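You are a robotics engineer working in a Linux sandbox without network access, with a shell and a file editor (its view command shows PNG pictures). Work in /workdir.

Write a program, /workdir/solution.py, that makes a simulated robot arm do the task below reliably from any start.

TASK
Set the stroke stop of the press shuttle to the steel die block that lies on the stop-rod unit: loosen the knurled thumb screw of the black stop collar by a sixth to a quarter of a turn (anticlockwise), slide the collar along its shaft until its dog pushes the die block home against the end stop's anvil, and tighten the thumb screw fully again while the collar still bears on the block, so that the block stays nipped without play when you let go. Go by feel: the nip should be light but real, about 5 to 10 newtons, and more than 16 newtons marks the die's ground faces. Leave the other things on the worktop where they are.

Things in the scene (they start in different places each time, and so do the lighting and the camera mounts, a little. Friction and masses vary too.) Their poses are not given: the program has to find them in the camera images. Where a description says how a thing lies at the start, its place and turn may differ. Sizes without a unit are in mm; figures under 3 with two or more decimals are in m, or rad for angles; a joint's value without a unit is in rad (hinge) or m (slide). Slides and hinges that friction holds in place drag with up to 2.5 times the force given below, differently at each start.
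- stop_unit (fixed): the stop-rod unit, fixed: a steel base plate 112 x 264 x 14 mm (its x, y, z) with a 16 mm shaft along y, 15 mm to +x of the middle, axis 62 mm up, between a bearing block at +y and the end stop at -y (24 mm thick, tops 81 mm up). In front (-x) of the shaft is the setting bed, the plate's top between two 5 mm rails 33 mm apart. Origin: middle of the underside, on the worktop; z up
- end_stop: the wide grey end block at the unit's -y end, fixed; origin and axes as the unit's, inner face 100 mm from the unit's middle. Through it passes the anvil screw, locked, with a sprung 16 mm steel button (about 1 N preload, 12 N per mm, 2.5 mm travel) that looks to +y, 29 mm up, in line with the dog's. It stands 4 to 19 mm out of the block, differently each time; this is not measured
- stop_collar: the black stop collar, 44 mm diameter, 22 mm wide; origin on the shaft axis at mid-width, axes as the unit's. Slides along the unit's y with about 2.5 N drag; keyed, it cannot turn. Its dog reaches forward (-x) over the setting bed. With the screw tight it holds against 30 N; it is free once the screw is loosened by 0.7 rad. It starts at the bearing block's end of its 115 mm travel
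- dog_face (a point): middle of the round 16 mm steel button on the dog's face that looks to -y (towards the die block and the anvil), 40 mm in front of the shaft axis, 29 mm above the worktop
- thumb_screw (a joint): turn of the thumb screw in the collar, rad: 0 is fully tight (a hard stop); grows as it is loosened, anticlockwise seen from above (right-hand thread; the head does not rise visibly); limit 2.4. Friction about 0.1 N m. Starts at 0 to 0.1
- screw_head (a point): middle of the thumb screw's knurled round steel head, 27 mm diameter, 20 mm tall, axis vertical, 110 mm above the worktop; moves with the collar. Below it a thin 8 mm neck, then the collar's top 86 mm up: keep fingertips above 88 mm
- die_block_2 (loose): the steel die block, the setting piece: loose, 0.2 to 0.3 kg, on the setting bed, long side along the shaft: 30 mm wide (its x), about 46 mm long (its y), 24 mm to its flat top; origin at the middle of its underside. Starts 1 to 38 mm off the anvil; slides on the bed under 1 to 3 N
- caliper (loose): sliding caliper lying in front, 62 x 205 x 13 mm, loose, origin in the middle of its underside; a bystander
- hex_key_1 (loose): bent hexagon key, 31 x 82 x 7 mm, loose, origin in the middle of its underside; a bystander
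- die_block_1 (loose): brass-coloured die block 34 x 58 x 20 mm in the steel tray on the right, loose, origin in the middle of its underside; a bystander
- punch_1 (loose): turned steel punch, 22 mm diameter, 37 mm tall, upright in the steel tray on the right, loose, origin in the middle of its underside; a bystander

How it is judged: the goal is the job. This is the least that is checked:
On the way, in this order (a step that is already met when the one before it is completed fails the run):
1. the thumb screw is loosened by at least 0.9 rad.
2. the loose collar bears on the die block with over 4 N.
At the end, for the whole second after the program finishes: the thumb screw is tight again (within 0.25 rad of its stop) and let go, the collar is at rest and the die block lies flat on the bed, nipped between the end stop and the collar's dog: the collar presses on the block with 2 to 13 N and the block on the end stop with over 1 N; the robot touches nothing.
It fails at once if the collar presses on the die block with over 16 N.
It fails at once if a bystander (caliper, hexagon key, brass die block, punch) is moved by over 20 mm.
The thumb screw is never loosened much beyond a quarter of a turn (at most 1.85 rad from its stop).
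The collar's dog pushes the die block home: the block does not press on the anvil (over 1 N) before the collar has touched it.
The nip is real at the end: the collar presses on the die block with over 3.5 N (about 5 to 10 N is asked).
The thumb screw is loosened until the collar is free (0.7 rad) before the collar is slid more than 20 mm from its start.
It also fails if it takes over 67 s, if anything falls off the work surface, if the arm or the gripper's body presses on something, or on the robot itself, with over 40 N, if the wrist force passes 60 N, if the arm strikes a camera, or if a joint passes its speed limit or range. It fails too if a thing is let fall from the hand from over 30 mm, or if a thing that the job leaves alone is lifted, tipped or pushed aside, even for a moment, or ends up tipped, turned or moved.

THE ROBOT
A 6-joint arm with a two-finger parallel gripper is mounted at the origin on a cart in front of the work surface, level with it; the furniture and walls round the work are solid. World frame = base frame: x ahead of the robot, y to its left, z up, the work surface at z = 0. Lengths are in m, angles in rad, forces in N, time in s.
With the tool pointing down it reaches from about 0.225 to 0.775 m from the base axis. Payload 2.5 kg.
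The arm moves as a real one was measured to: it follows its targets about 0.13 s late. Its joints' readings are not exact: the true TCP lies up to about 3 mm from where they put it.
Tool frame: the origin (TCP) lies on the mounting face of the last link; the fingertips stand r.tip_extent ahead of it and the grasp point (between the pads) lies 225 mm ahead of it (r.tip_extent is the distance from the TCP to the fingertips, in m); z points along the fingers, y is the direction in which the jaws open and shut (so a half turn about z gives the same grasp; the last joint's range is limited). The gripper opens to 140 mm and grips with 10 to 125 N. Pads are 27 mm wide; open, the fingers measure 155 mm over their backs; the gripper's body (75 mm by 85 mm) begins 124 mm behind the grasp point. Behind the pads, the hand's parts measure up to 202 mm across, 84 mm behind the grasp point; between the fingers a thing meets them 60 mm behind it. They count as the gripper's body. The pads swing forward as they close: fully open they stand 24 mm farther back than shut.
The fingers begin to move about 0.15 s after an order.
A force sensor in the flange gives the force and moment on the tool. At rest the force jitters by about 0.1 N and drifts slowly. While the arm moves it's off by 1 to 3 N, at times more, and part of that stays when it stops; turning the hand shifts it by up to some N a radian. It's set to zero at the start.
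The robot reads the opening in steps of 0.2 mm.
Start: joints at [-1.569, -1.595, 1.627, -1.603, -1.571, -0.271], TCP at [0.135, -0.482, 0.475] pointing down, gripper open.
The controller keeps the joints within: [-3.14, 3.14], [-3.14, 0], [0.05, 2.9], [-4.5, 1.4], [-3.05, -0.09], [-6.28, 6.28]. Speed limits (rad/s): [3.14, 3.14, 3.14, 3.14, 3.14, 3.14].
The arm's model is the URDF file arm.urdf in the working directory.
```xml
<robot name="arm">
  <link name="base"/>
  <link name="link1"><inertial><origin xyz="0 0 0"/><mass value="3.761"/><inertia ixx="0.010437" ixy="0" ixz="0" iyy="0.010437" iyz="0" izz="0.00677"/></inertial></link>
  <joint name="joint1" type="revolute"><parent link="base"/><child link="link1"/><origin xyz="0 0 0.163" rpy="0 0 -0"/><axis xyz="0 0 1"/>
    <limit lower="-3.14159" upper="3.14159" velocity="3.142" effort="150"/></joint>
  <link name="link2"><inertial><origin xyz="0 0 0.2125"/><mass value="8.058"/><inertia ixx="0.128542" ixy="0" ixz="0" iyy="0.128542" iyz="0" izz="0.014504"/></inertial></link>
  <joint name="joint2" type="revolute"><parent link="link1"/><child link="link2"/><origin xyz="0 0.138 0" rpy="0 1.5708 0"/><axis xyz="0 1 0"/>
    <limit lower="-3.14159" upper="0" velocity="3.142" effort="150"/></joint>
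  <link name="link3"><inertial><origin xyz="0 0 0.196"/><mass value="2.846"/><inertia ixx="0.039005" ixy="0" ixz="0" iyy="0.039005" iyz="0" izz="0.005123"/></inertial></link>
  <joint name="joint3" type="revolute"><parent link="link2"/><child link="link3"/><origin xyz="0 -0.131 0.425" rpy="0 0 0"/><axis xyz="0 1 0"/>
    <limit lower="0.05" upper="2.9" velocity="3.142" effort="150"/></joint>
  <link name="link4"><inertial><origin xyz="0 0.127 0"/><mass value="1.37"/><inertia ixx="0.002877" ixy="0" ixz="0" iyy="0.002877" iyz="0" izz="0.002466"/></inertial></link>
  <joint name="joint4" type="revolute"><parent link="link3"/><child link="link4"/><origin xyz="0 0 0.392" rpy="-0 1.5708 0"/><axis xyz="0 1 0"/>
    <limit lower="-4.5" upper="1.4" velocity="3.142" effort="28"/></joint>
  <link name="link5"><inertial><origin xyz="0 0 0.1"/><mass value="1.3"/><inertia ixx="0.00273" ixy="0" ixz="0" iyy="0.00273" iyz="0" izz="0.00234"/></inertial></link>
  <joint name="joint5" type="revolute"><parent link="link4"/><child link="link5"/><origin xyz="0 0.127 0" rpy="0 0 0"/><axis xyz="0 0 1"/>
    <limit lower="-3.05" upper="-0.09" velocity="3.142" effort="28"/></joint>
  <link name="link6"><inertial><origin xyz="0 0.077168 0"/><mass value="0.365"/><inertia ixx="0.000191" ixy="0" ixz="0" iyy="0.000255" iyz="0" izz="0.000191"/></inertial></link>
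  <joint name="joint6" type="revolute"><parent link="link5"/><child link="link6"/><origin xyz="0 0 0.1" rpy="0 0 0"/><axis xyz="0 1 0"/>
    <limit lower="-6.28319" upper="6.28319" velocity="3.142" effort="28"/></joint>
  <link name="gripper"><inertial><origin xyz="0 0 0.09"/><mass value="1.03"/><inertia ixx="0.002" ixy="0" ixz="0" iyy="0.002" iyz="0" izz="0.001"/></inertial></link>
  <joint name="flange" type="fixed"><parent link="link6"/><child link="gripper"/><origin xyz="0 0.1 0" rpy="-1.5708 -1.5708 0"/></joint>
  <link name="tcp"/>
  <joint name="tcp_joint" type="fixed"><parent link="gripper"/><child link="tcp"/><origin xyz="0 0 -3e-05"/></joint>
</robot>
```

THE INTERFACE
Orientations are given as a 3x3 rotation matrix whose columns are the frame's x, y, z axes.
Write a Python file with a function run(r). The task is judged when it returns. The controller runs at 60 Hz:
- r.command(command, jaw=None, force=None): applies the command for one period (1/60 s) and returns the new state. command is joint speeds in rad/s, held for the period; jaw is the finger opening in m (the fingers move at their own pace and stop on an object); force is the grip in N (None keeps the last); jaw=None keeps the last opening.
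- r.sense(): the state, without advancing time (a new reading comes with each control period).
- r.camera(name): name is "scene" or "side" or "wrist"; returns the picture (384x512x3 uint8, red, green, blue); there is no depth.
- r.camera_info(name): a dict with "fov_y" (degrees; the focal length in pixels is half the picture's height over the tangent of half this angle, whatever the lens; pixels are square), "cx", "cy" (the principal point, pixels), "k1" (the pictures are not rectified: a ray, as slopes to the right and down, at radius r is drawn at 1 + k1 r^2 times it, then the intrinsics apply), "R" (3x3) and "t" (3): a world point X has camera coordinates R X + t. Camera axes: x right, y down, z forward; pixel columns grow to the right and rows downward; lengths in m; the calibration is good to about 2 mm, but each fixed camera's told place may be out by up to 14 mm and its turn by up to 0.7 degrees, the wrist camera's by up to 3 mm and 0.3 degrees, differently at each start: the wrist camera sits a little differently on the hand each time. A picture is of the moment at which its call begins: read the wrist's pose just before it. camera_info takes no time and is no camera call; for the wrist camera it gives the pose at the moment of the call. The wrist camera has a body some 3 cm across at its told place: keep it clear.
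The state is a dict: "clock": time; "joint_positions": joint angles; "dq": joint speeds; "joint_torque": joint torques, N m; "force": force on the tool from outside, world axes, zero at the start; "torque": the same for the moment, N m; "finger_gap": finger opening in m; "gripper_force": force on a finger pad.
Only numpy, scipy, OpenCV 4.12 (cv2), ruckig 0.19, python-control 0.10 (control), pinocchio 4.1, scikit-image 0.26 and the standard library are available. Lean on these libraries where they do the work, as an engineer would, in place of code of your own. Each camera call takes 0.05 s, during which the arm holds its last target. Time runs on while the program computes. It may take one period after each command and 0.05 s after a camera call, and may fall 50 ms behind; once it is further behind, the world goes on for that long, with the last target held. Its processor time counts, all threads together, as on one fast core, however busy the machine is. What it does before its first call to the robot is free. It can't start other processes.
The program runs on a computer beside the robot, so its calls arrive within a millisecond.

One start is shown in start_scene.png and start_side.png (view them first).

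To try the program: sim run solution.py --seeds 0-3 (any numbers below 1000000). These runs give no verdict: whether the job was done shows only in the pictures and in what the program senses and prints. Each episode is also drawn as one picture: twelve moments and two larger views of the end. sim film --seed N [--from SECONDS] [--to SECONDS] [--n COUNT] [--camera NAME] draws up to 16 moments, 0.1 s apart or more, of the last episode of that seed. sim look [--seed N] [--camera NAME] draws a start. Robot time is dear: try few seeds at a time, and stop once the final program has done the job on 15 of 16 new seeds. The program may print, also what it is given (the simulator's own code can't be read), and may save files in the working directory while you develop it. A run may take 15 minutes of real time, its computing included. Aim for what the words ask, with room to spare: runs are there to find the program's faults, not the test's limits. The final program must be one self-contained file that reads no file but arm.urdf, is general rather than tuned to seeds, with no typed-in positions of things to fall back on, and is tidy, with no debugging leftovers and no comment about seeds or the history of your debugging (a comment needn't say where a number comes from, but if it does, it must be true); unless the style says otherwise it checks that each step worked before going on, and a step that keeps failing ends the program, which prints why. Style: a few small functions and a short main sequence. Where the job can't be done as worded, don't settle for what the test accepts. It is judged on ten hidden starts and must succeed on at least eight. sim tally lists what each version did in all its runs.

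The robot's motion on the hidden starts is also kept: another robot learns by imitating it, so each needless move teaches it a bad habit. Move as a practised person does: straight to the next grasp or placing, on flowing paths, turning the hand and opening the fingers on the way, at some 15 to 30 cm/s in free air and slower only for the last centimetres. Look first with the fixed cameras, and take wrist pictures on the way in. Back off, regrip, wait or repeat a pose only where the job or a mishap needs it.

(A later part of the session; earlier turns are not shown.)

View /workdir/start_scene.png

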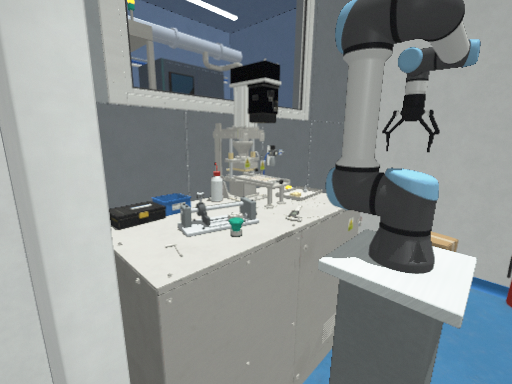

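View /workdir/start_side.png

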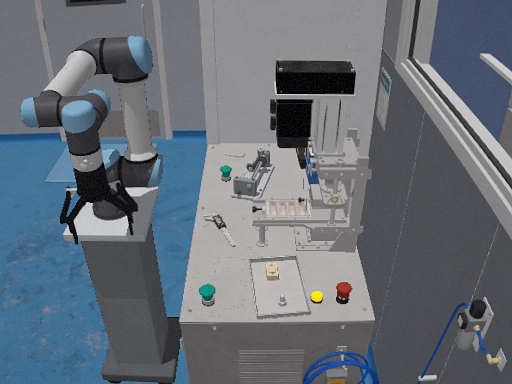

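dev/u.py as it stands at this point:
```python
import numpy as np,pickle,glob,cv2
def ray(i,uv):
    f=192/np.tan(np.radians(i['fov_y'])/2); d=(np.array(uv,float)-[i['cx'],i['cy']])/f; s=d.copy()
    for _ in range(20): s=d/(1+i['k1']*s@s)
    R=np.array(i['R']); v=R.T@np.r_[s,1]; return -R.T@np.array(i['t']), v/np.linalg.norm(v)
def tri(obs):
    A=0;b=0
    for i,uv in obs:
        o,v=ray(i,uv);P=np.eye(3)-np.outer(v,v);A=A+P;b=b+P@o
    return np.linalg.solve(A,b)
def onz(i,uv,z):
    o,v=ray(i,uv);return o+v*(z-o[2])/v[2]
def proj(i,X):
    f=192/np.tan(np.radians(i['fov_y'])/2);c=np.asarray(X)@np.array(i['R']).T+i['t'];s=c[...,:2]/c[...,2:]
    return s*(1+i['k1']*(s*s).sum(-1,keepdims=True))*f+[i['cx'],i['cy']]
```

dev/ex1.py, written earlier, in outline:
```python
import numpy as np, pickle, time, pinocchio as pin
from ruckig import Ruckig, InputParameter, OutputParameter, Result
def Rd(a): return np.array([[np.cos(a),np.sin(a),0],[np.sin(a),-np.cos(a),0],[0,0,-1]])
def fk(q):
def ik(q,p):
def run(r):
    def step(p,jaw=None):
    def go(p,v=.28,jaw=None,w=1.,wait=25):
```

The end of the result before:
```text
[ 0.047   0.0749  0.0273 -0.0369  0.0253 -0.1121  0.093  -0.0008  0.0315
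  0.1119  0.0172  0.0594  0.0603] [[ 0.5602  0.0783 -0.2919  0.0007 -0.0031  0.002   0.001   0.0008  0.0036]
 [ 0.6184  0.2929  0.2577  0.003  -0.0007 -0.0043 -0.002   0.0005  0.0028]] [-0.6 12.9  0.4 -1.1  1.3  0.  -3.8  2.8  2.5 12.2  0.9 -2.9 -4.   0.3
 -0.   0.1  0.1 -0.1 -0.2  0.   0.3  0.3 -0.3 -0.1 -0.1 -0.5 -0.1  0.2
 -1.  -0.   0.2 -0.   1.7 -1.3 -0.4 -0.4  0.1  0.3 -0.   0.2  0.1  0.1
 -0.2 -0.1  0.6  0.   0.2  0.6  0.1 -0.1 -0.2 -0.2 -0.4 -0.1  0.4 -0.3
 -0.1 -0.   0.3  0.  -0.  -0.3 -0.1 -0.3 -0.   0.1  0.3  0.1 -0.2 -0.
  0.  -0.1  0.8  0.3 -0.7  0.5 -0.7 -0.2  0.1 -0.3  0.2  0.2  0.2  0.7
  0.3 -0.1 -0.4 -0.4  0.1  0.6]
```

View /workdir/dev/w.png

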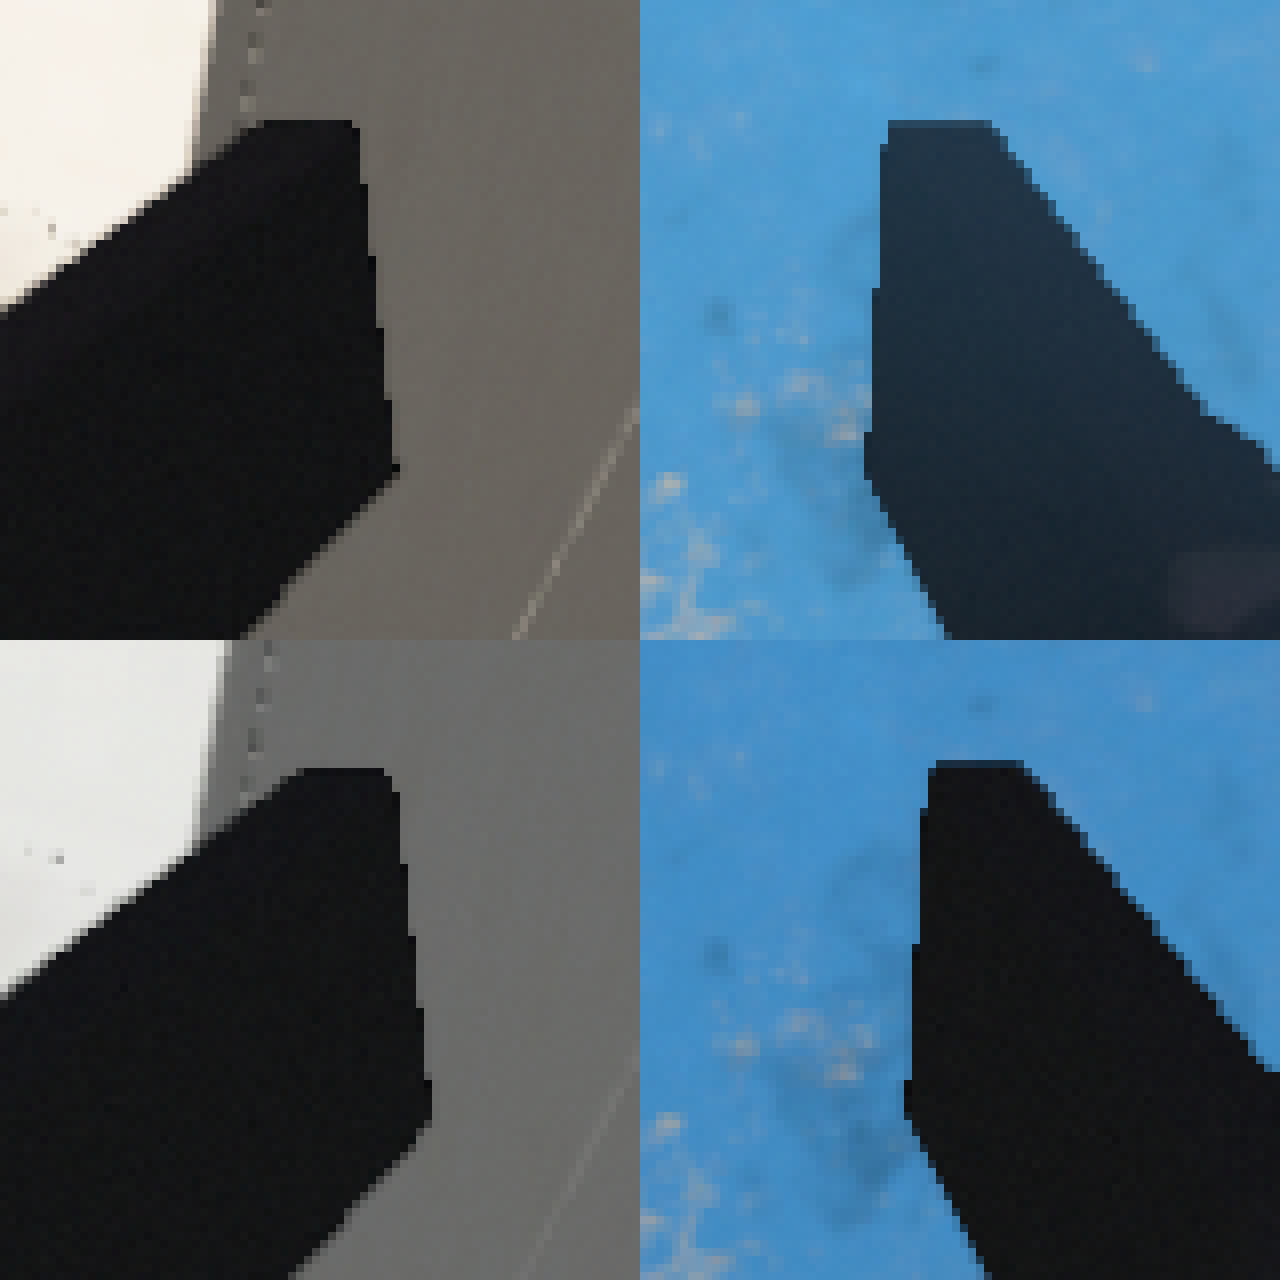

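```bash
cd /workdir; mkdir -p dev/look; for s in $(seq 100 131); do for c in scene side; do f=$(sim look --seed $s --camera $c | awk '{print $2}'); mv $f dev/look/${c}_$s.png; done; done; for s in $(seq 100 115); do f=$(sim look --seed $s --camera wrist | awk '{print $2}'); mv $f dev/look/wrist_$s.png; done; ls dev/look | wc -l
cat > dev/align.py <<'E'
import sys;sys.path.insert(0,'dev')
from u import *
d=pickle.load(open(sorted(glob.glob('dev/cap_*'))[0],'rb'));out={}
def G(im):
    g=np.log(cv2.cvtColor(im,cv2.COLOR_RGB2GRAY).astype('f4')+10);return cv2.GaussianBlur(g,(0,0),1.5)-cv2.GaussianBlur(g,(0,0),8)
for c,(x0,y0,x1,y1) in dict(scene=(100,150,340,300),side=(185,120,380,330)).items():
    ref=G(d[c][1])[y0:y1,x0:x1]
    for s in range(100,132):
        im=cv2.imread(f'dev/look/{c}_{s}.png')[...,::-1].copy();g=G(im)
        _,_,_,loc=cv2.minMaxLoc(cv2.matchTemplate(g,ref,cv2.TM_CCOEFF_NORMED))
        W=np.array([[1,0,loc[0]],[0,1,loc[1]]],'f4');cc,W=cv2.findTransformECC(ref,g,W,cv2.MOTION_AFFINE)
        W[:,2]-=W[:,:2]@[x0,y0]
        out.setdefault(s,{})[c]=(d[c][0],cv2.warpAffine(im,W,(512,384),flags=cv2.WARP_INVERSE_MAP|cv2.INTER_CUBIC));print(round(cc,2),end=' ')
pickle.dump(out,open('dev/looks.pkl','wb'))
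E
python dev/align.py
```

```text
80
0.6 0.63 0.63 0.66 0.71 0.64 0.66 0.71 0.7 0.63 0.55 0.58 0.73 0.67 0.62 0.64 0.67 0.47 0.56 0.64 0.68 0.62 0.72 0.66 0.55 0.56 0.73 0.68 0.61 0.72 0.69 0.66 0.79 0.82 0.77 0.78 0.86 0.8 0.8 0.83 0.86 0.79 0.82 0.75 0.8 0.83 0.83 0.78 0.83 0.72 0.84 0.84 0.73 0.81 0.8 0.78 0.78 0.84 0.85 0.86 0.76 0.86 0.85 0.85
```

```bash
cd /workdir; cat > dev/vis.py <<'E'
import itertools
import cv2
import numpy as np
from scipy import ndimage

def grid(*axes):
    return np.array(list(itertools.product(*axes)), float) / 1000

UNIT_DARK = np.vstack([grid([-30, -10, 10, 28], [-112], [30, 50, 70]), grid([5, 25], [112], [30, 50, 70]),
                       grid([5, 25], [60], [55, 72]), grid([-25, -10], [60], [35])])
UNIT_LIGHT = np.vstack([grid([-75, 75], [-120, -60, 0, 60, 120], [0]), grid([-50, -10, 30], [-155, 155], [0]),
                        grid([-45, -25], [-50, -20, 10, 110], [14]), grid([-70, 60], [-112], [60]), grid([-35, 60], [112], [60])])

def log_grey(image):
    return np.log(cv2.cvtColor(image, cv2.COLOR_RGB2GRAY).astype(np.float32) + 10)

def sample(layer, cam, points, places):
    """Values of a picture layer at each of the points, moved by each of the places: [place, point]."""
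    R = np.asarray(cam["R"])
    a, b = np.float32(R @ places.T), np.float32(R @ points.T + np.c_[cam["t"]])
    x, y, z = a[:, :, None] + b[:, None, :]
    x, y = x / z, y / z
    scale = (1 + float(cam["k1"]) * (x * x + y * y)) * float(layer.shape[0] / 2 / np.tan(np.radians(cam["fov_y"]) / 2))
    return cv2.remap(layer, x * scale + float(cam["cx"]), y * scale + float(cam["cy"]), cv2.INTER_LINEAR)

def turn(angle):
    c, s = np.cos(angle), np.sin(angle)
    return np.array([[c, -s, 0], [s, c, 0], [0, 0, 1]])

def spot_unit(views):
    xs, ys, yaws = np.arange(380, 750, 12), np.arange(-450, 450, 12), np.radians(np.arange(-40, 41, 8))
    places = grid(xs, ys, [0])
    points = np.vstack([UNIT_DARK, UNIT_LIGHT])
    shade = np.r_[-np.ones(len(UNIT_DARK)), np.ones(len(UNIT_LIGHT))]
    shade = np.float32((shade - shade.mean()) / shade.std() / len(shade))
    maps = []
    for image, cam in views:
        grey = cv2.GaussianBlur(log_grey(image), (0, 0), 1.2)
        fits = []
        for yaw in yaws:
            v = sample(grey, cam, points @ turn(yaw).T, places)
            fits.append((v @ shade / (v.std(1) + 0.1)).reshape(len(xs), len(ys)))
        maps.append(np.array(fits))
    total = sum(ndimage.maximum_filter(m, (1, 3, 3)) + 0.3 * m for m in maps) / 2.6
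    k, i, j = np.unravel_index(total.argmax(), total.shape)
    return np.array([xs[i] / 1000, ys[j] / 1000, 0]), yaws[k], total, maps
E
cat > dev/t.py <<'E'
import sys,time;sys.path.insert(0,'dev')
from u import *
from vis import *
D=pickle.load(open('dev/looks.pkl','rb'));T=[]
for s,d in D.items():
    t=time.process_time();p,a,tot,maps=spot_unit([(d[c][1],d[c][0]) for c in ('scene','side')]);t=time.process_time()-t
    m=tot.max(0).copy();i,j=np.unravel_index(m.argmax(),m.shape);m[max(i-5,0):i+6,max(j-5,0):j+6]=0
    print(s,p,round(np.degrees(a)),'%.2f next %.2f t %.2f'%(tot.max(),m.max(),t),[(round(float(m.max()),2),*map(int,np.unravel_index(m.argmax(),m.shape))) for m in maps])
    row=[]
    for c,(x,y) in dict(scene=(130,170),side=(215,125)).items():
        im=cv2.resize(d[c][1][y:y+90,x:x+120,::-1],None,fx=2,fy=2,interpolation=2)
        for uv in proj(d[c][0],np.vstack([grid([-56,56],[-132,132],[14]),grid([15],[60],[110])])@turn(a).T+p): cv2.circle(im,tuple(((uv-[x,y])*2+.5).astype(int).tolist()),2,(0,0,255),-1)
        row.append(im)
    T.append(np.hstack(row))
cv2.imwrite('dev/w.png',np.vstack([np.hstack(T[i:i+4]) for i in range(0,32,4)]))
E
python dev/t.py
```

View /workdir/dev/w.png

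```text
100 [0.536 0.186 0.   ] -16 0.60 next 0.50 t 0.13 [(0.62, 3, 12, 54), (0.62, 3, 13, 52)]
101 [0.608 0.282 0.   ] -16 0.53 next 0.50 t 0.06 [(0.64, 6, 14, 49), (0.55, 9, 26, 70)]
102 [0.572 0.234 0.   ] -8 0.54 next 0.49 t 0.04 [(0.61, 0, 22, 70), (0.56, 4, 18, 56)]
103 [0.584 0.198 0.   ] 8 0.55 next 0.51 t 0.04 [(0.63, 2, 20, 69), (0.7, 6, 17, 53)]
104 [0.608 0.294 0.   ] -16 0.54 next 0.53 t 0.04 [(0.61, 3, 18, 63), (0.57, 9, 26, 70)]
105 [0.632 0.21  0.   ] 0 0.63 next 0.51 t 0.04 [(0.58, 4, 21, 71), (0.71, 5, 21, 54)]
106 [0.692 0.378 0.   ] 32 0.51 next 0.50 t 0.04 [(0.57, 2, 19, 65), (0.57, 5, 16, 50)]
107 [0.56 0.15 0.  ] 8 0.53 next 0.52 t 0.04 [(0.63, 2, 18, 64), (0.6, 6, 15, 49)]
108 [0.548 0.114 0.   ] -8 0.55 next 0.52 t 0.04 [(0.59, 2, 18, 61), (0.58, 4, 14, 46)]
109 [0.548 0.162 0.   ] -8 0.60 next 0.50 t 0.04 [(0.63, 1, 18, 70), (0.63, 4, 14, 50)]
110 [0.608 0.294 0.   ] -16 0.51 next 0.50 t 0.04 [(0.61, 2, 18, 62), (0.6, 6, 30, 55)]
111 [0.536 0.09  0.   ] 0 0.53 next 0.51 t 0.04 [(0.59, 5, 12, 46), (0.55, 9, 26, 70)]
112 [0.56 0.15 0.  ] -16 0.54 next 0.53 t 0.04 [(0.59, 2, 20, 69), (0.57, 3, 16, 48)]
113 [0.524 0.21  0.   ] 0 0.57 next 0.49 t 0.04 [(0.6, 6, 10, 57), (0.63, 5, 12, 53)]
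114 [0.584 0.138 0.   ] 8 0.56 next 0.53 t 0.04 [(0.61, 3, 19, 63), (0.61, 6, 17, 47)]
115 [0.572 0.186 0.   ] 8 0.59 next 0.49 t 0.04 [(0.6, 1, 20, 70), (0.68, 6, 17, 52)]
116 [0.692 0.378 0.   ] 32 0.52 next 0.51 t 0.04 [(0.59, 0, 17, 62), (0.56, 9, 26, 70)]
117 [0.692 0.378 0.   ] 32 0.52 next 0.44 t 0.04 [(0.53, 3, 19, 68), (0.57, 9, 26, 70)]
118 [0.548 0.246 0.   ] -8 0.58 next 0.49 t 0.04 [(0.61, 0, 21, 70), (0.6, 4, 15, 57)]
119 [0.524 0.162 0.   ] -16 0.60 next 0.51 t 0.04 [(0.61, 4, 10, 53), (0.64, 3, 12, 50)]
120 [0.632 0.138 0.   ] 0 0.59 next 0.55 t 0.04 [(0.64, 6, 17, 52), (0.65, 5, 21, 48)]
121 [0.56  0.162 0.   ] 0 0.56 next 0.51 t 0.04 [(0.59, 1, 19, 70), (0.64, 5, 15, 50)]
122 [0.548 0.066 0.   ] -16 0.55 next 0.52 t 0.04 [(0.63, 5, 7, 50), (0.58, 3, 14, 42)]
123 [0.62  0.318 0.   ] -8 0.55 next 0.50 t 0.04 [(0.61, 3, 19, 65), (0.56, 3, 17, 48)]
124 [0.524 0.21  0.   ] 8 0.54 next 0.50 t 0.04 [(0.58, 0, 19, 71), (0.64, 6, 13, 53)]
125 [0.56  0.234 0.   ] -16 0.60 next 0.49 t 0.04 [(0.65, 4, 11, 60), (0.64, 3, 15, 56)]
126 [0.632 0.138 0.   ] 16 0.54 next 0.53 t 0.04 [(0.58, 2, 20, 69), (0.64, 7, 21, 48)]
127 [0.548 0.21  0.   ] 16 0.55 next 0.52 t 0.03 [(0.59, 1, 19, 70), (0.65, 6, 15, 53)]
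128 [0.56  0.174 0.   ] -8 0.58 next 0.50 t 0.04 [(0.59, 0, 19, 71), (0.62, 4, 15, 51)]
129 [0.692 0.366 0.   ] 32 0.51 next 0.47 t 0.03 [(0.57, 0, 17, 71), (0.56, 9, 26, 69)]
130 [0.692 0.378 0.   ] 32 0.53 next 0.53 t 0.04 [(0.6, 3, 20, 62), (0.55, 9, 26, 70)]
131 [0.644 0.282 0.   ] 0 0.53 next 0.52 t 0.04 [(0.62, 4, 21, 62), (0.54, 6, 30, 56)]
```

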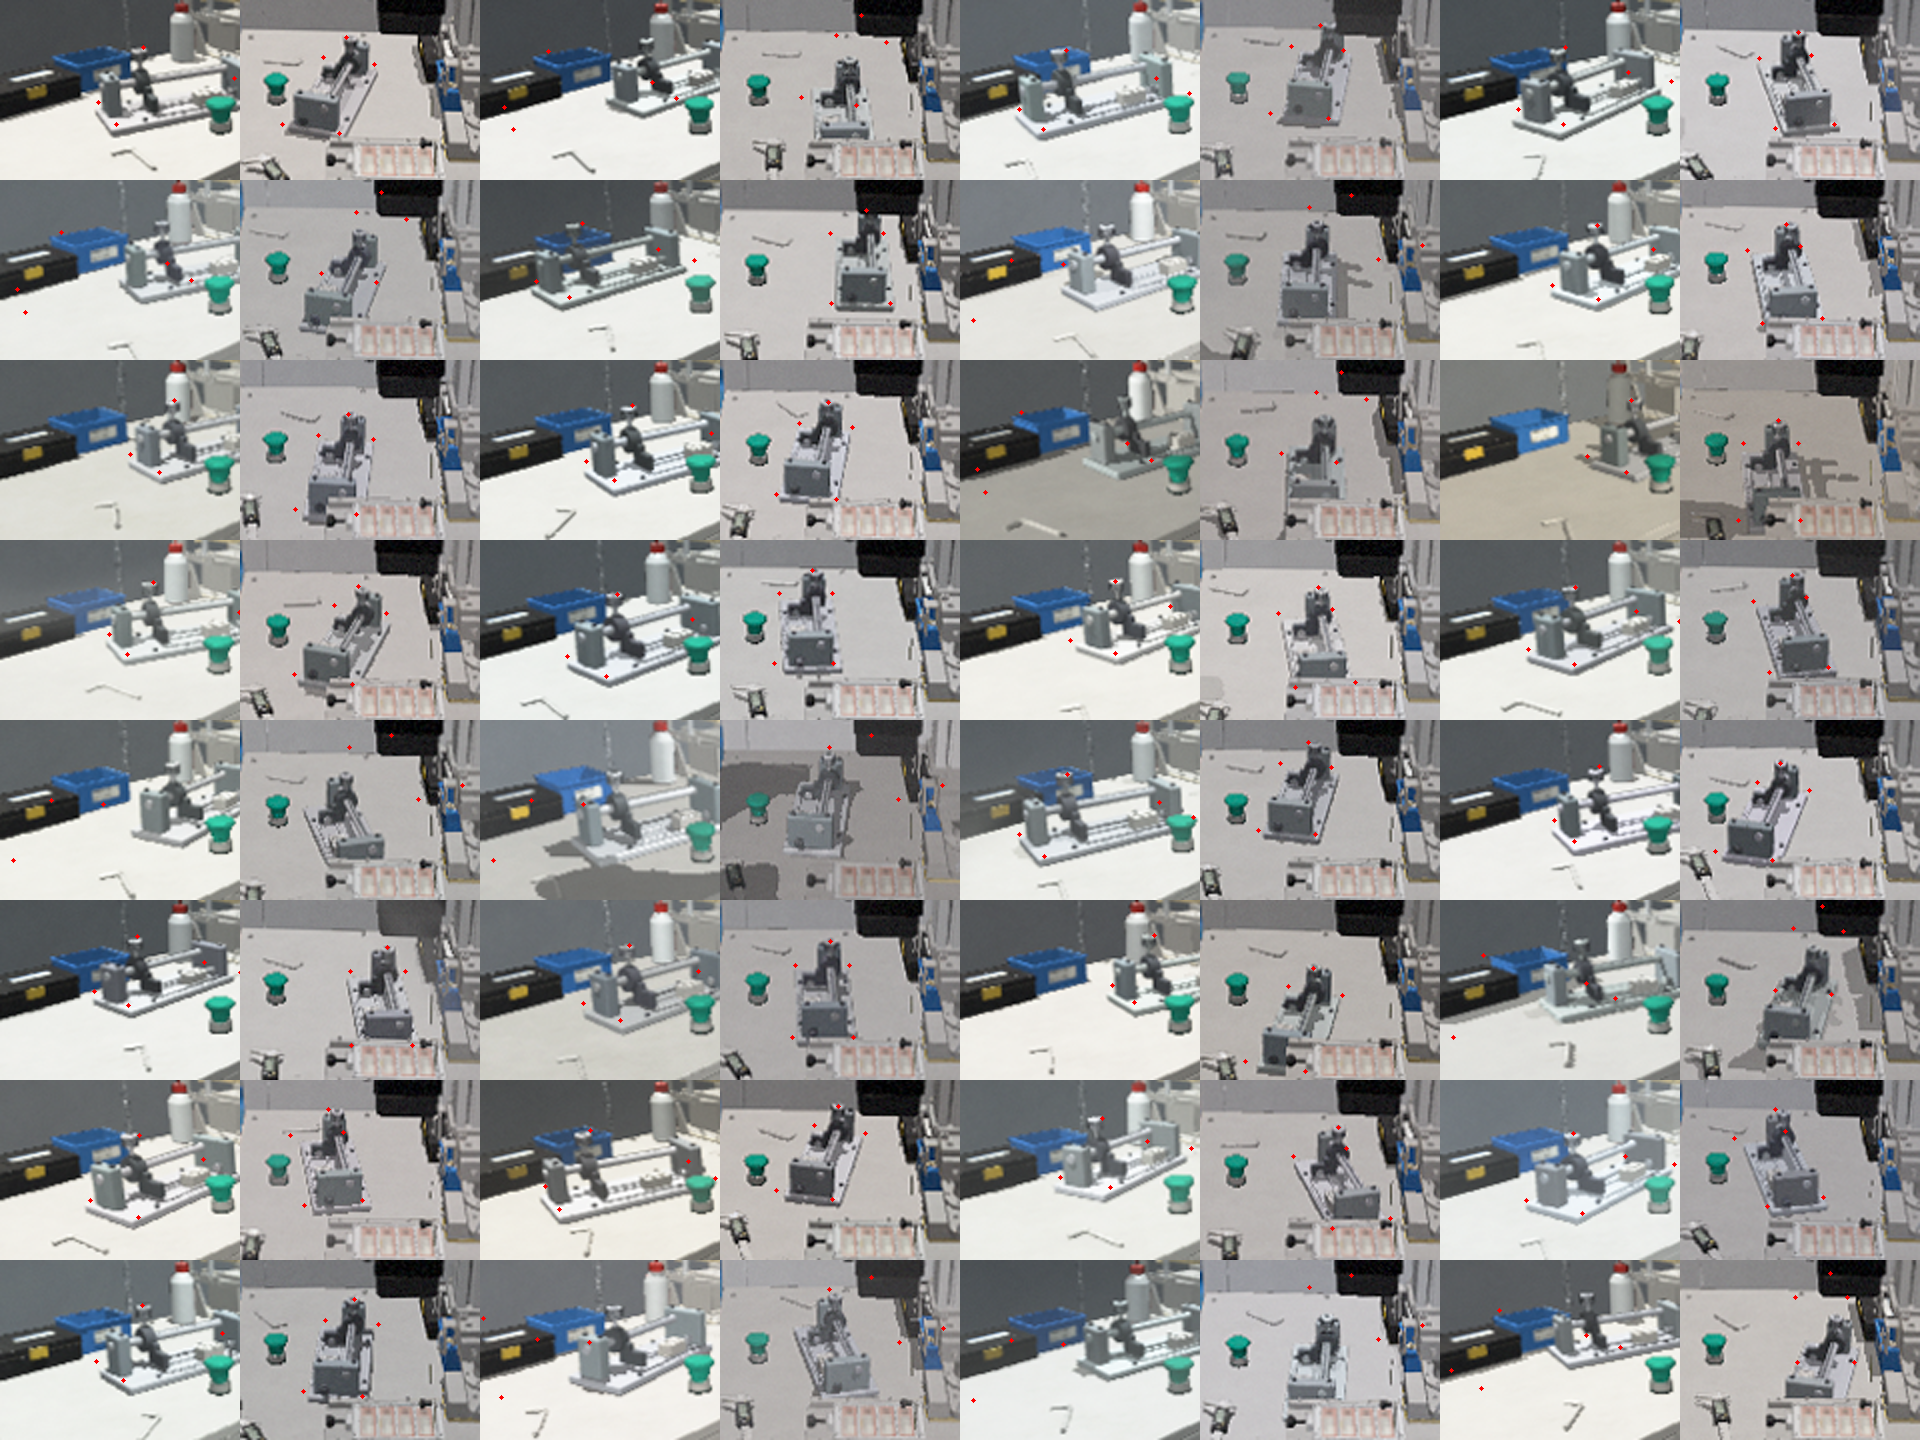

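```bash
cd /workdir; cat > dev/vis2.py <<'E'
from vis import *
UNIT_DARK = np.vstack([grid([-38, -16, 6, 28], [-112], [25, 45, 70]), grid([2, 28], [112], [25, 45, 70]),
                       grid([2, 28], [60], [55, 72]), grid([-35, -22, -10], [60], [26, 38]),
                       grid([-56], range(-120, 121, 40), [5]), grid([-40, 0, 40], [-132, 132], [5])])
UNIT_LIGHT = np.vstack([grid([-80, 76], range(-120, 121, 40), [0]), grid([-50, -10, 30], [-165, 165], [0]),
                        grid([-45, -25], [-50, -20, 10, 110], [14]), grid([15], [-70, -45, -20, 5], [66])])
def local_contrast(image, small, large, soft):
    grey = log_grey(image)
    return np.tanh((cv2.GaussianBlur(grey, (0, 0), small) - cv2.GaussianBlur(grey, (0, 0), large)) / soft)
def spot_unit(views,sm=1,lg=6,soft=.15,st=8,mf=5):
    xs, ys, yaws = np.arange(400, 720, st), np.arange(-400, 400, st), np.radians(np.arange(-30, 31, 6))
    places = grid(xs, ys, [0])
    maps = []
    for image, cam in views:
        layer = local_contrast(image,sm,lg,soft)
        fits = [sample(layer, cam, UNIT_LIGHT @ turn(yaw).T, places).mean(1)-sample(layer, cam, UNIT_DARK @ turn(yaw).T, places).mean(1) for yaw in yaws]
        maps.append(np.reshape(fits,(len(yaws),len(xs),len(ys))))
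    total = sum(ndimage.maximum_filter(m, (1, mf, mf)) + 0.3 * m for m in maps) / 2.6
    k, i, j = np.unravel_index(total.argmax(), total.shape)
    return np.array([xs[i] / 1000, ys[j] / 1000, 0]), yaws[k], total, maps
E
sed -i 's/from vis import/from vis2 import/; s/i-5,0):i+6,max(j-5,0):j+6/i-8,0):i+9,max(j-8,0):j+9/' dev/t.py; python dev/t.py; cp dev/t.py dev/tcoarse.py
```

View /workdir/dev/w.png

```text
100 [0.536 0.192 0.   ] -18 0.98 next 0.52 t 0.22 [(1.09, 3, 16, 75), (1.05, 2, 18, 72)]
101 [0.584 0.104 0.   ] 0 0.77 next 0.48 t 0.11 [(1.02, 5, 22, 64), (0.69, 10, 38, 99)]
102 [0.584 0.24  0.   ] -6 0.79 next 0.43 t 0.11 [(0.9, 4, 21, 81), (0.84, 4, 24, 78)]
103 [0.584 0.208 0.   ] 12 0.89 next 0.58 t 0.10 [(0.96, 7, 21, 78), (0.96, 7, 24, 74)]
104 [0.56  0.128 0.   ] -18 0.82 next 0.51 t 0.11 [(1.01, 2, 18, 68), (0.77, 2, 20, 64)]
105 [0.632 0.216 0.   ] 0 0.86 next 0.49 t 0.11 [(0.93, 5, 27, 79), (0.98, 5, 30, 76)]
106 [0.584 0.16  0.   ] 6 0.65 next 0.55 t 0.11 [(0.73, 4, 18, 73), (0.82, 6, 23, 70)]
107 [0.56  0.152 0.   ] 6 0.84 next 0.57 t 0.10 [(0.86, 6, 18, 71), (0.91, 6, 21, 67)]
108 [0.552 0.112 0.   ] 0 0.81 next 0.50 t 0.12 [(0.95, 4, 17, 66), (0.83, 5, 20, 63)]
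109 [0.544 0.168 0.   ] -6 0.90 next 0.52 t 0.11 [(1.07, 4, 16, 73), (0.86, 4, 18, 70)]
110 [0.584 0.104 0.   ] 0 0.53 next 0.51 t 0.12 [(0.67, 2, 25, 87), (0.72, 5, 24, 62)]
111 [0.536 0.088 0.   ] 0 0.77 next 0.48 t 0.10 [(0.87, 6, 17, 62), (0.71, 5, 17, 59)]
112 [0.568 0.144 0.   ] -18 0.78 next 0.56 t 0.10 [(0.92, 2, 28, 64), (0.88, 2, 21, 66)]
113 [0.536 0.208 0.   ] 6 0.88 next 0.48 t 0.10 [(0.99, 5, 15, 77), (0.91, 6, 17, 74)]
114 [0.584 0.128 0.   ] 6 0.79 next 0.52 t 0.09 [(0.9, 6, 20, 69), (0.83, 6, 23, 64)]
115 [0.584 0.192 0.   ] 12 0.88 next 0.44 t 0.09 [(0.92, 7, 21, 75), (0.92, 7, 23, 72)]
116 [0.56 0.12 0.  ] 12 0.83 next 0.47 t 0.10 [(0.95, 7, 18, 67), (0.82, 7, 21, 63)]
117 [0.64  0.352 0.   ] -30 0.58 next 0.57 t 0.11 [(0.72, 0, 30, 94), (0.57, 5, 20, 75)]
118 [0.56  0.248 0.   ] -6 0.90 next 0.50 t 0.09 [(0.95, 3, 18, 82), (0.96, 4, 20, 79)]
119 [0.528 0.168 0.   ] -12 0.96 next 0.58 t 0.09 [(1.09, 3, 14, 72), (0.96, 3, 17, 69)]
120 [0.632 0.144 0.   ] 6 0.91 next 0.54 t 0.10 [(1.02, 6, 27, 69), (0.89, 6, 30, 66)]
121 [0.56 0.16 0.  ] 0 0.77 next 0.56 t 0.10 [(0.83, 6, 18, 72), (0.79, 5, 20, 69)]
122 [0.544 0.088 0.   ] -12 0.83 next 0.49 t 0.10 [(1.09, 3, 17, 62), (0.75, 3, 20, 60)]
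123 [0.592 0.144 0.   ] -12 0.70 next 0.59 t 0.10 [(0.72, 0, 29, 90), (0.9, 4, 24, 67)]
124 [0.536 0.208 0.   ] 6 0.84 next 0.50 t 0.10 [(0.92, 6, 15, 78), (0.87, 6, 18, 75)]
125 [0.56  0.232 0.   ] -12 0.92 next 0.54 t 0.09 [(1.01, 3, 18, 81), (0.98, 3, 21, 78)]
126 [0.632 0.144 0.   ] 18 0.88 next 0.56 t 0.09 [(0.9, 8, 26, 71), (1.1, 8, 29, 66)]
127 [0.552 0.208 0.   ] 12 0.77 next 0.48 t 0.09 [(0.74, 7, 17, 78), (0.92, 7, 20, 74)]
128 [0.56  0.176 0.   ] 0 0.80 next 0.54 t 0.09 [(0.9, 4, 17, 74), (0.94, 5, 20, 70)]
129 [0.584 0.192 0.   ] 18 0.71 next 0.49 t 0.09 [(0.78, 8, 21, 75), (0.69, 8, 23, 71)]
130 [0.584 0.12  0.   ] 0 0.73 next 0.50 t 0.09 [(1.02, 4, 21, 67), (0.73, 5, 24, 62)]
131 [0.632 0.112 0.   ] -12 0.79 next 0.54 t 0.09 [(1.01, 3, 27, 65), (0.77, 5, 39, 96)]
```

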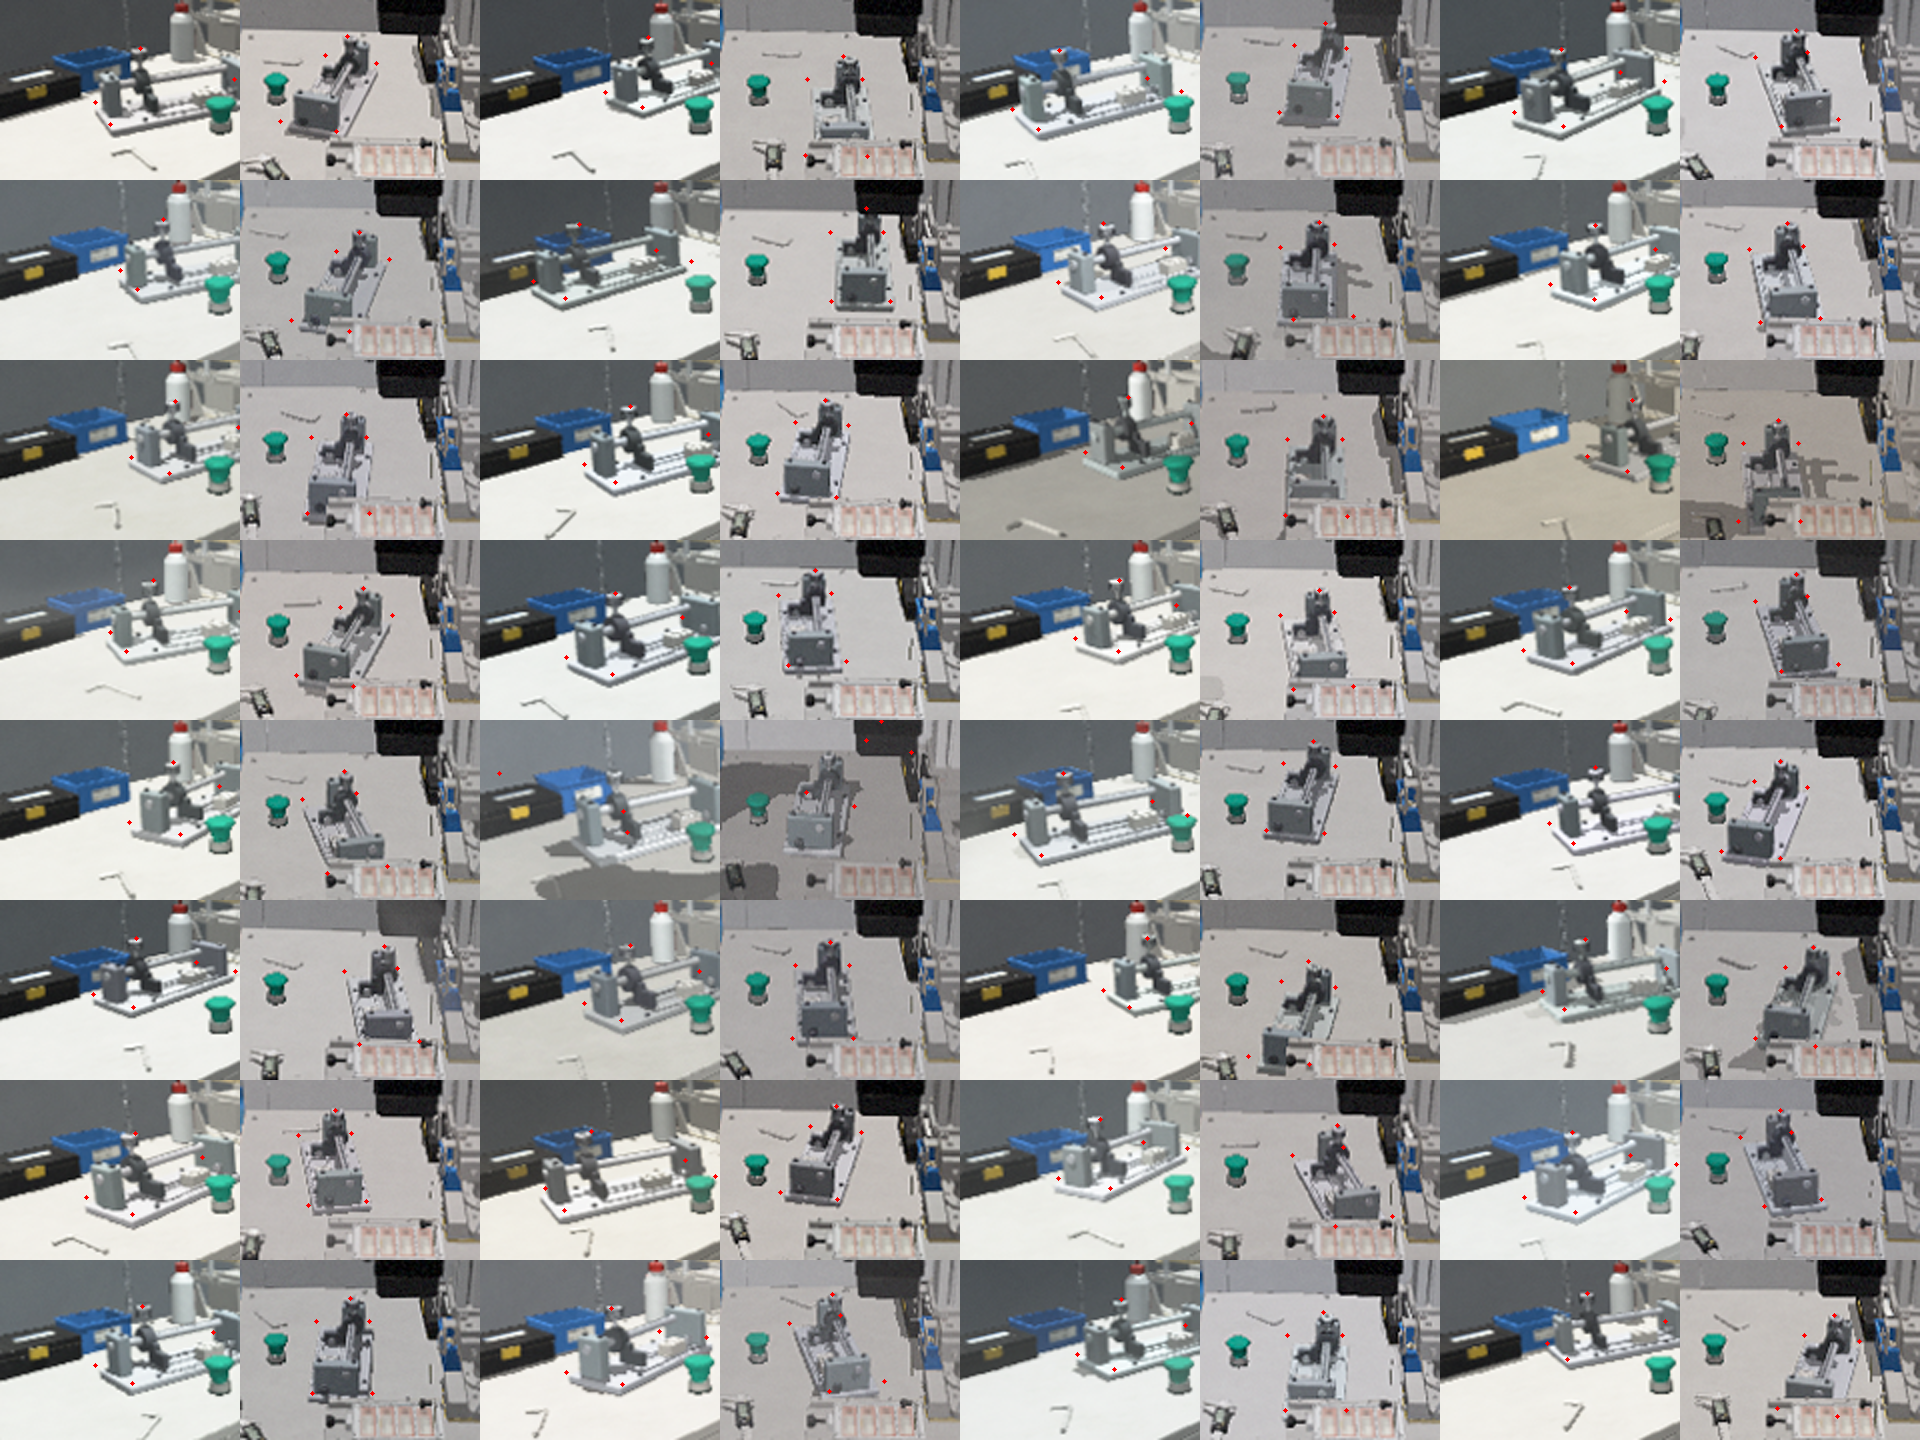

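```bash
cd /workdir; cat > dev/t.py <<'E'
import sys,time;sys.path.insert(0,'dev')
from u import *
import vis2
from vis2 import *
D=pickle.load(open('dev/looks.pkl','rb'))
truth={s:spot_unit([(d[c][1],d[c][0]) for c in ('scene','side')])[0] for s,d in D.items()};truth[117]=np.array([.555,.21,0])
base=vis2.local_contrast
def mk(ch,dk):
    def f(image,a,b,c):
        L=base(image,a,b,c);hsv=cv2.cvtColor(cv2.blur(image,(3,3)),cv2.COLOR_RGB2HSV)
        bad=(hsv[...,1]>ch)|(hsv[...,2]<dk)
        L[bad]=0;return L
    return f
D0,L0=vis2.UNIT_DARK,vis2.UNIT_LIGHT
def ev(name,**k):
    M=[]
    for s,d in D.items():
        p,a,tot,_=spot_unit([(d[c][1],d[c][0]) for c in ('scene','side')],**k)
        m=tot.max(0);X,Y=np.meshgrid(np.arange(400,720,8),np.arange(-400,400,8),indexing='ij');r=np.hypot(X-truth[s][0]*1e3,Y-truth[s][1]*1e3)
        M.append(m[r<30].max()/m[r>70].max())
    print(name,k,np.sort(M)[:5].round(2),np.mean(M).round(2),flush=True)
ev('base');ev('base',mf=7)
for ch,dk in [(90,0),(255,35),(90,35),(70,45)]:
    vis2.local_contrast=mk(ch,dk);ev((ch,dk),mf=7)
vis2.local_contrast=mk(90,35)
for k in [dict(lg=4),dict(lg=3,sm=.7),dict(soft=.08),dict(soft=.3),dict(sm=.6,lg=4,soft=.08)]:ev('',mf=7,**k)
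vis2.UNIT_DARK=np.vstack([D0,grid([2,15,28],[60],[48,62,76]),grid([-30,-18,-5],[60],[32,42])]);ev('collar',mf=7);ev('collar',mf=7,lg=4)
E
python dev/t.py
```

```text
base {} [0.98 1.05 1.18 1.2  1.38] 1.56
base {'mf': 7} [0.97 1.03 1.18 1.2  1.38] 1.54
(90, 0) {'mf': 7} [0.97 1.01 1.19 1.21 1.34] 1.54
(255, 35) {'mf': 7} [0.97 1.26 1.31 1.43 1.46] 1.66
(90, 35) {'mf': 7} [0.97 1.23 1.32 1.44 1.48] 1.66
(70, 45) {'mf': 7} [0.98 1.29 1.38 1.52 1.52] 1.68
 {'mf': 7, 'lg': 4} [0.97 1.22 1.27 1.38 1.45] 1.6
 {'mf': 7, 'lg': 3, 'sm': 0.7} [1.05 1.13 1.24 1.25 1.25] 1.42
 {'mf': 7, 'soft': 0.08} [1.04 1.22 1.38 1.5  1.53] 1.66
 {'mf': 7, 'soft': 0.3} [0.92 1.21 1.24 1.34 1.41] 1.65
 {'mf': 7, 'sm': 0.6, 'lg': 4, 'soft': 0.08} [1.04 1.22 1.24 1.25 1.31] 1.48
collar {'mf': 7} [1.02 1.4  1.56 1.61 1.61] 1.73
collar {'mf': 7, 'lg': 4} [1.02 1.46 1.51 1.52 1.53] 1.73
```

```bash
cd /workdir; python - <<'E'
s=open('dev/t.py').read()
s=s[:s.index("ev('base')")]+'''
vis2.UNIT_DARK=np.vstack([D0,grid([2,15,28],[60],[48,62,76]),grid([-30,-18,-5],[60],[32,42])])
def mk2(dk,ch):
    def f(image,a,b,c):
        L=base(image,a,b,c);im=cv2.blur(image,(3,3));v=im.max(2);sp=v-im.min(2)
        lo=cv2.erode(v,np.ones((61,61)))
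        L[(v<dk)|(sp>ch)]=0;return L
    return f
for dk,ch in [(45,255),(45,40),(60,40),(60,255),(35,40)]:
    vis2.local_contrast=mk2(dk,ch)
    for so in (.05,.08):ev((dk,ch),mf=7,soft=so,lg=5)
im=D[117]['scene'][1];print(im[215,135],im[205,175],im[215,207])
'''
exec(s)
E
```

```text
(45, 255) {'mf': 7, 'soft': 0.05, 'lg': 5} [1.13 1.36 1.37 1.45 1.47] 1.6
(45, 255) {'mf': 7, 'soft': 0.08, 'lg': 5} [1.08 1.39 1.43 1.47 1.51] 1.65
(45, 40) {'mf': 7, 'soft': 0.05, 'lg': 5} [1.15 1.38 1.39 1.47 1.47] 1.61
(45, 40) {'mf': 7, 'soft': 0.08, 'lg': 5} [1.08 1.43 1.45 1.48 1.52] 1.66
(60, 40) {'mf': 7, 'soft': 0.05, 'lg': 5} [1.19 1.25 1.29 1.33 1.38] 1.55
(60, 40) {'mf': 7, 'soft': 0.08, 'lg': 5} [1.15 1.24 1.34 1.35 1.4 ] 1.59
(60, 255) {'mf': 7, 'soft': 0.05, 'lg': 5} [1.25 1.26 1.27 1.32 1.35] 1.54
(60, 255) {'mf': 7, 'soft': 0.08, 'lg': 5} [1.23 1.24 1.32 1.34 1.37] 1.58
(35, 40) {'mf': 7, 'soft': 0.05, 'lg': 5} [1.13 1.38 1.4  1.47 1.48] 1.61
(35, 40) {'mf': 7, 'soft': 0.08, 'lg': 5} [1.07 1.43 1.45 1.48 1.52] 1.65
[69 70 71] [ 69 118 185] [196 196 192]
```

```bash
cd /workdir; cat > dev/part_vision.py <<'E'
def grid(*axes_mm):
    """All combinations of the given millimetre coordinates, as points in metres."""
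    return np.stack(np.meshgrid(*axes_mm, indexing="ij"), -1).reshape(-1, 3) / 1000


def turn(angle):
    c, s = np.cos(angle), np.sin(angle)
    return np.array([[c, -s, 0], [s, c, 0], [0, 0, 1]])


# The stop unit in its own frame, with the collar at the bearing block's end.
HEAD = np.array([0.015, 0.060, 0.120])      # middle of the screw head's top
SOCKETS = np.vstack([grid([-47, 47], [-75, 75], [24]), grid([-37, 25], [-112], [90]), grid([-1, 31], [112], [90])])
UNIT_DARK = np.vstack([
    grid([-38, -16, 6, 28], [-112], [25, 45, 70]), grid([2, 28], [112], [25, 45, 70]),               # blocks
    grid([2, 15, 28], [60], [48, 55, 66, 76]), grid([-35, -28, -20, -12], [60], [26, 34, 42]),       # collar, dog
    grid([-56], range(-120, 121, 40), [5]), grid([-40, 0, 40], [-132, 132], [5])])                   # plate edges
UNIT_LIGHT = np.vstack([
    grid([-80, 76], range(-120, 121, 40), [0]), grid([-50, -10, 30], [-165, 165], [0]),              # worktop
    grid([-45, -25], [-50, -20, 10, 110], [14]), grid([15], [-70, -45, -20, 5], [66])])              # bed, shaft


def log_grey(image, blur):
    grey = cv2.cvtColor(image, cv2.COLOR_RGB2GRAY).astype(np.float32)
    return cv2.GaussianBlur(np.log(grey + 10), (0, 0), blur)


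def sample(layer, cam, points, shifts):
    """A picture layer's values at the world points, for each shift of them: [shift, point]."""
    R = np.asarray(cam["R"])
    x, y, z = np.float32(R @ shifts.T)[:, :, None] + np.float32(R @ points.T + np.c_[cam["t"]])[:, None, :]
    x, y = x / z, y / z
    focal = layer.shape[0] / 2 / np.tan(np.radians(cam["fov_y"]) / 2)
    scale = float(focal) * (1 + float(cam["k1"]) * (x * x + y * y))
    return cv2.remap(layer, x * scale + float(cam["cx"]), y * scale + float(cam["cy"]), cv2.INTER_LINEAR)


def best_shift(score, start, steps_mm, free=(1, 1, 0)):
    """Coarse-to-fine search for the shift that scores highest; returns it and its score."""
    for step in steps_mm:
        shifts = start + grid(*(step * np.arange(-6 * f, 6 * f + 1) for f in free))
        scores = score(shifts)
        start = shifts[scores.argmax()]
    return start, scores.max()


def spot_unit(views):
    """Rough place and turn of the unit: its dark and light parts matched in the fixed cameras."""
    xs, ys, yaws = np.arange(400, 720, 8), np.arange(-350, 350, 8), np.radians(np.arange(-30, 31, 6))
    places, total = grid(xs, ys, [0]), 0
    for image, cam in views:
        layer = np.tanh((log_grey(image, 1) - log_grey(image, 5)) / 0.06)
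        layer[cv2.blur(image, (3, 3)).max(2) < 50] = 0      # pitch-black clutter
        fit = np.reshape([sample(layer, cam, UNIT_LIGHT @ turn(yaw).T, places).mean(1)
                          - sample(layer, cam, UNIT_DARK @ turn(yaw).T, places).mean(1) for yaw in yaws],
                         (len(yaws), len(xs), len(ys)))
        total = total + ndimage.maximum_filter(fit, (1, 7, 7)) + 0.3 * fit      # the cameras may disagree a little
    k, i = divmod(total.argmax(), len(places))
    return places[i], yaws[k]


def mount_error(image, cam, tcp, tool, tip_extent):
    """How far the open fingertips appear from where the wrist camera's told pose puts them (tool frame)."""
    tip = 1000 * tip_extent - 24
    along = np.linspace(-11, 11, 12)
    dark = np.vstack([grid(along, [-70.6, 70.6], [tip]), grid([12.9], [-75, -73.5, -72, 72, 73.5, 75], [tip])])
    light = np.vstack([grid(along, [-69.4, 69.4], [tip]), grid([14.1], [-75, -73.5, -72, 72, 73.5, 75], [tip])])
    layer = cv2.GaussianBlur(np.float32(image.max(2)), (0, 0), 1.2)

    def score(shifts):
        a, b = (sample(layer, cam, tcp + p @ tool.T, shifts @ tool.T) for p in (light, dark))
        return (a - b).mean(1)
    return best_shift(score, np.zeros(3), (0.8, 0.15), free=(1, 1, 1))


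def locate_unit(image, cam, origin, yaw):
    """Refine the unit's place and turn on its cap screws' sockets; also returns how many are seen."""
    grey = log_grey(image, 1)
    ring = cv2.circle(np.zeros((11, 11), np.uint8), (5, 5), 5, 1)
    spots = np.clip(cv2.erode(grey, ring) - grey, 0, None)
    wide = cv2.dilate(np.minimum(spots, 0.3), np.ones((3, 3)))
    for layer, step, count, yaw_step in ((wide, 2.5, 24, 0.02), (cv2.GaussianBlur(spots, (0, 0), 1), 0.3, 12, 0.002)):
        offsets = step * np.arange(-count, count + 1)
        places, yaws = origin + grid(offsets, offsets, [0]), yaw + yaw_step * np.arange(-14, 15)
        fit = np.array([sample(layer, cam, SOCKETS @ turn(a).T, places).sum(1) for a in yaws])
        k, i = divmod(fit.argmax(), len(places))
        origin, yaw = places[i], yaws[k]
    return origin, yaw, np.sum(sample(wide, cam, SOCKETS @ turn(yaw).T, origin[None]) > 0.1)


def locate_head(image, cam, guess):
    """Middle of the dark disc in the screw head's bright top, and the contrast across its rim."""
    angles = np.linspace(0, 2 * np.pi, 48, endpoint=False)
    circle = np.c_[np.cos(angles), np.sin(angles), 0 * angles]
    grey = log_grey(image, 0.8)

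    def score(shifts):
        step = sample(grey, cam, 0.0075 * circle, shifts) - sample(grey, cam, 0.0060 * circle, shifts)
        return np.tanh(step / 0.4).mean(1)
    return best_shift(score, guess, (1.0, 0.15))
E
cat > dev/t.py <<'E'
import sys,time;sys.path.insert(0,'dev')
from u import *
from scipy import ndimage
from ex1 import fk
exec(open('dev/part_vision.py').read())
np.set_printoptions(precision=4,suppress=True)
C=[pickle.load(open(f,'rb')) for f in sorted(glob.glob('dev/cap_*'))]
x,R=fk(C[0]['s']['joint_positions']);E=[]
for im in [c['wrist'][1] for c in C]+[cv2.imread(f)[...,::-1].copy() for f in sorted(glob.glob('dev/look/wrist*'))]:
    t=time.process_time();e,s=mount_error(im,C[0]['wrist'][0],x,R,.2439);E.append(e);print(e*1e3,s,round(time.process_time()-t,3))
print(np.mean(E,0),np.std(E,0))
for f,e in zip(sorted(glob.glob('dev/ex1_*')),(E[1],E[0])):
    d=pickle.load(open(f,'rb'));o,a=spot_unit([(d[c][1],d[c][0]) for c in ('scene','side')]);print('coarse',o,a)
    for i,s,im in d['w']:
        i=dict(i);i['t']=i['t']+np.array(i['R'])@fk(s['joint_positions'])[1]@e
        t=time.process_time();o2,a2,n=locate_unit(im,i,o,a);t=time.process_time()-t
        h,c=locate_head(im,i,o2+turn(a2)@HEAD);print(o2,a2,n,round(t,3),h,turn(a2).T@(h-o2),c)
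E
python dev/t.py
```

```text
[-0.8  -2.25 -2.55] 64.365204 0.009
[-0.65  0.35 -3.05] 74.81276 0.007
[-1.   -0.35 -2.25] 49.716248 0.007
[-0.8   0.15 -2.9 ] 73.10182 0.007
[ 1.45 -0.5   0.8 ] 70.97805 0.007
[-0.65  1.1  -1.75] 54.361496 0.007
[-0.8 -0.8 -2.4] 61.228638 0.007
[ 1.3   2.4  -2.25] 70.48537 0.007
[ 1.15 -0.15 -3.05] 66.17263 0.007
[ 0.95  0.3  -1.1 ] 68.00505 0.007
[-1.15 -0.5  -0.3 ] 53.591797 0.007
[ 1.9  2.7 -2.4] 75.922905 0.007
[-1.1  -0.3  -3.35] 76.14744 0.007
[ 0.15  0.3  -2.2 ] 78.52912 0.007
[ 1.45  1.45 -2.55] 80.862335 0.007
[ 3.35  0.45 -1.75] 71.79088 0.007
[-0.15 -0.3  -0.15] 65.779045 0.007
[ 1.95 -0.5   1.1 ] 67.47662 0.007
[ 0.0004  0.0002 -0.0018] [0.0013 0.0011 0.0013]
coarse [0.552 0.074 0.   ] -0.3141592653589793
[0.5595 0.0787 0.    ] -0.2941592653589793 6 0.011 [0.5928 0.1306 0.12  ] [0.0168 0.0593 0.12  ] 0.6740849
[0.5595 0.0793 0.    ] -0.2941592653589793 4 0.009 [0.5925 0.1307 0.12  ] [0.0167 0.0587 0.12  ] 0.42702684
[0.5599 0.0796 0.    ] -0.29415926535897935 3 0.009 [0.5848 0.1258 0.12  ] [0.0104 0.0514 0.12  ] 0.0
[0.5594 0.0787 0.    ] -0.2961592653589793 4 0.009 [0.593  0.1307 0.12  ] [0.0169 0.0595 0.12  ] 0.77536106
coarse [0.624 0.282 0.   ] 0.3141592653589793
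[0.6152 0.2932 0.    ] 0.2801592653589793 3 0.01 [0.6175 0.3549 0.12  ] [0.0192 0.0586 0.12  ] 0.5847227
[0.6168 0.2932 0.    ] 0.27215926535897933 5 0.009 [0.6176 0.355  0.12  ] [0.0174 0.0593 0.12  ] 0.68533015
[0.6178 0.2929 0.    ] 0.27015926535897933 4 0.009 [0.6179 0.355  0.12  ] [0.0167 0.0598 0.12  ] 0.4263552
[0.6174 0.2929 0.    ] 0.27015926535897933 4 0.009 [0.618  0.3549 0.12  ] [0.0171 0.0596 0.12  ] 0.31382605
```

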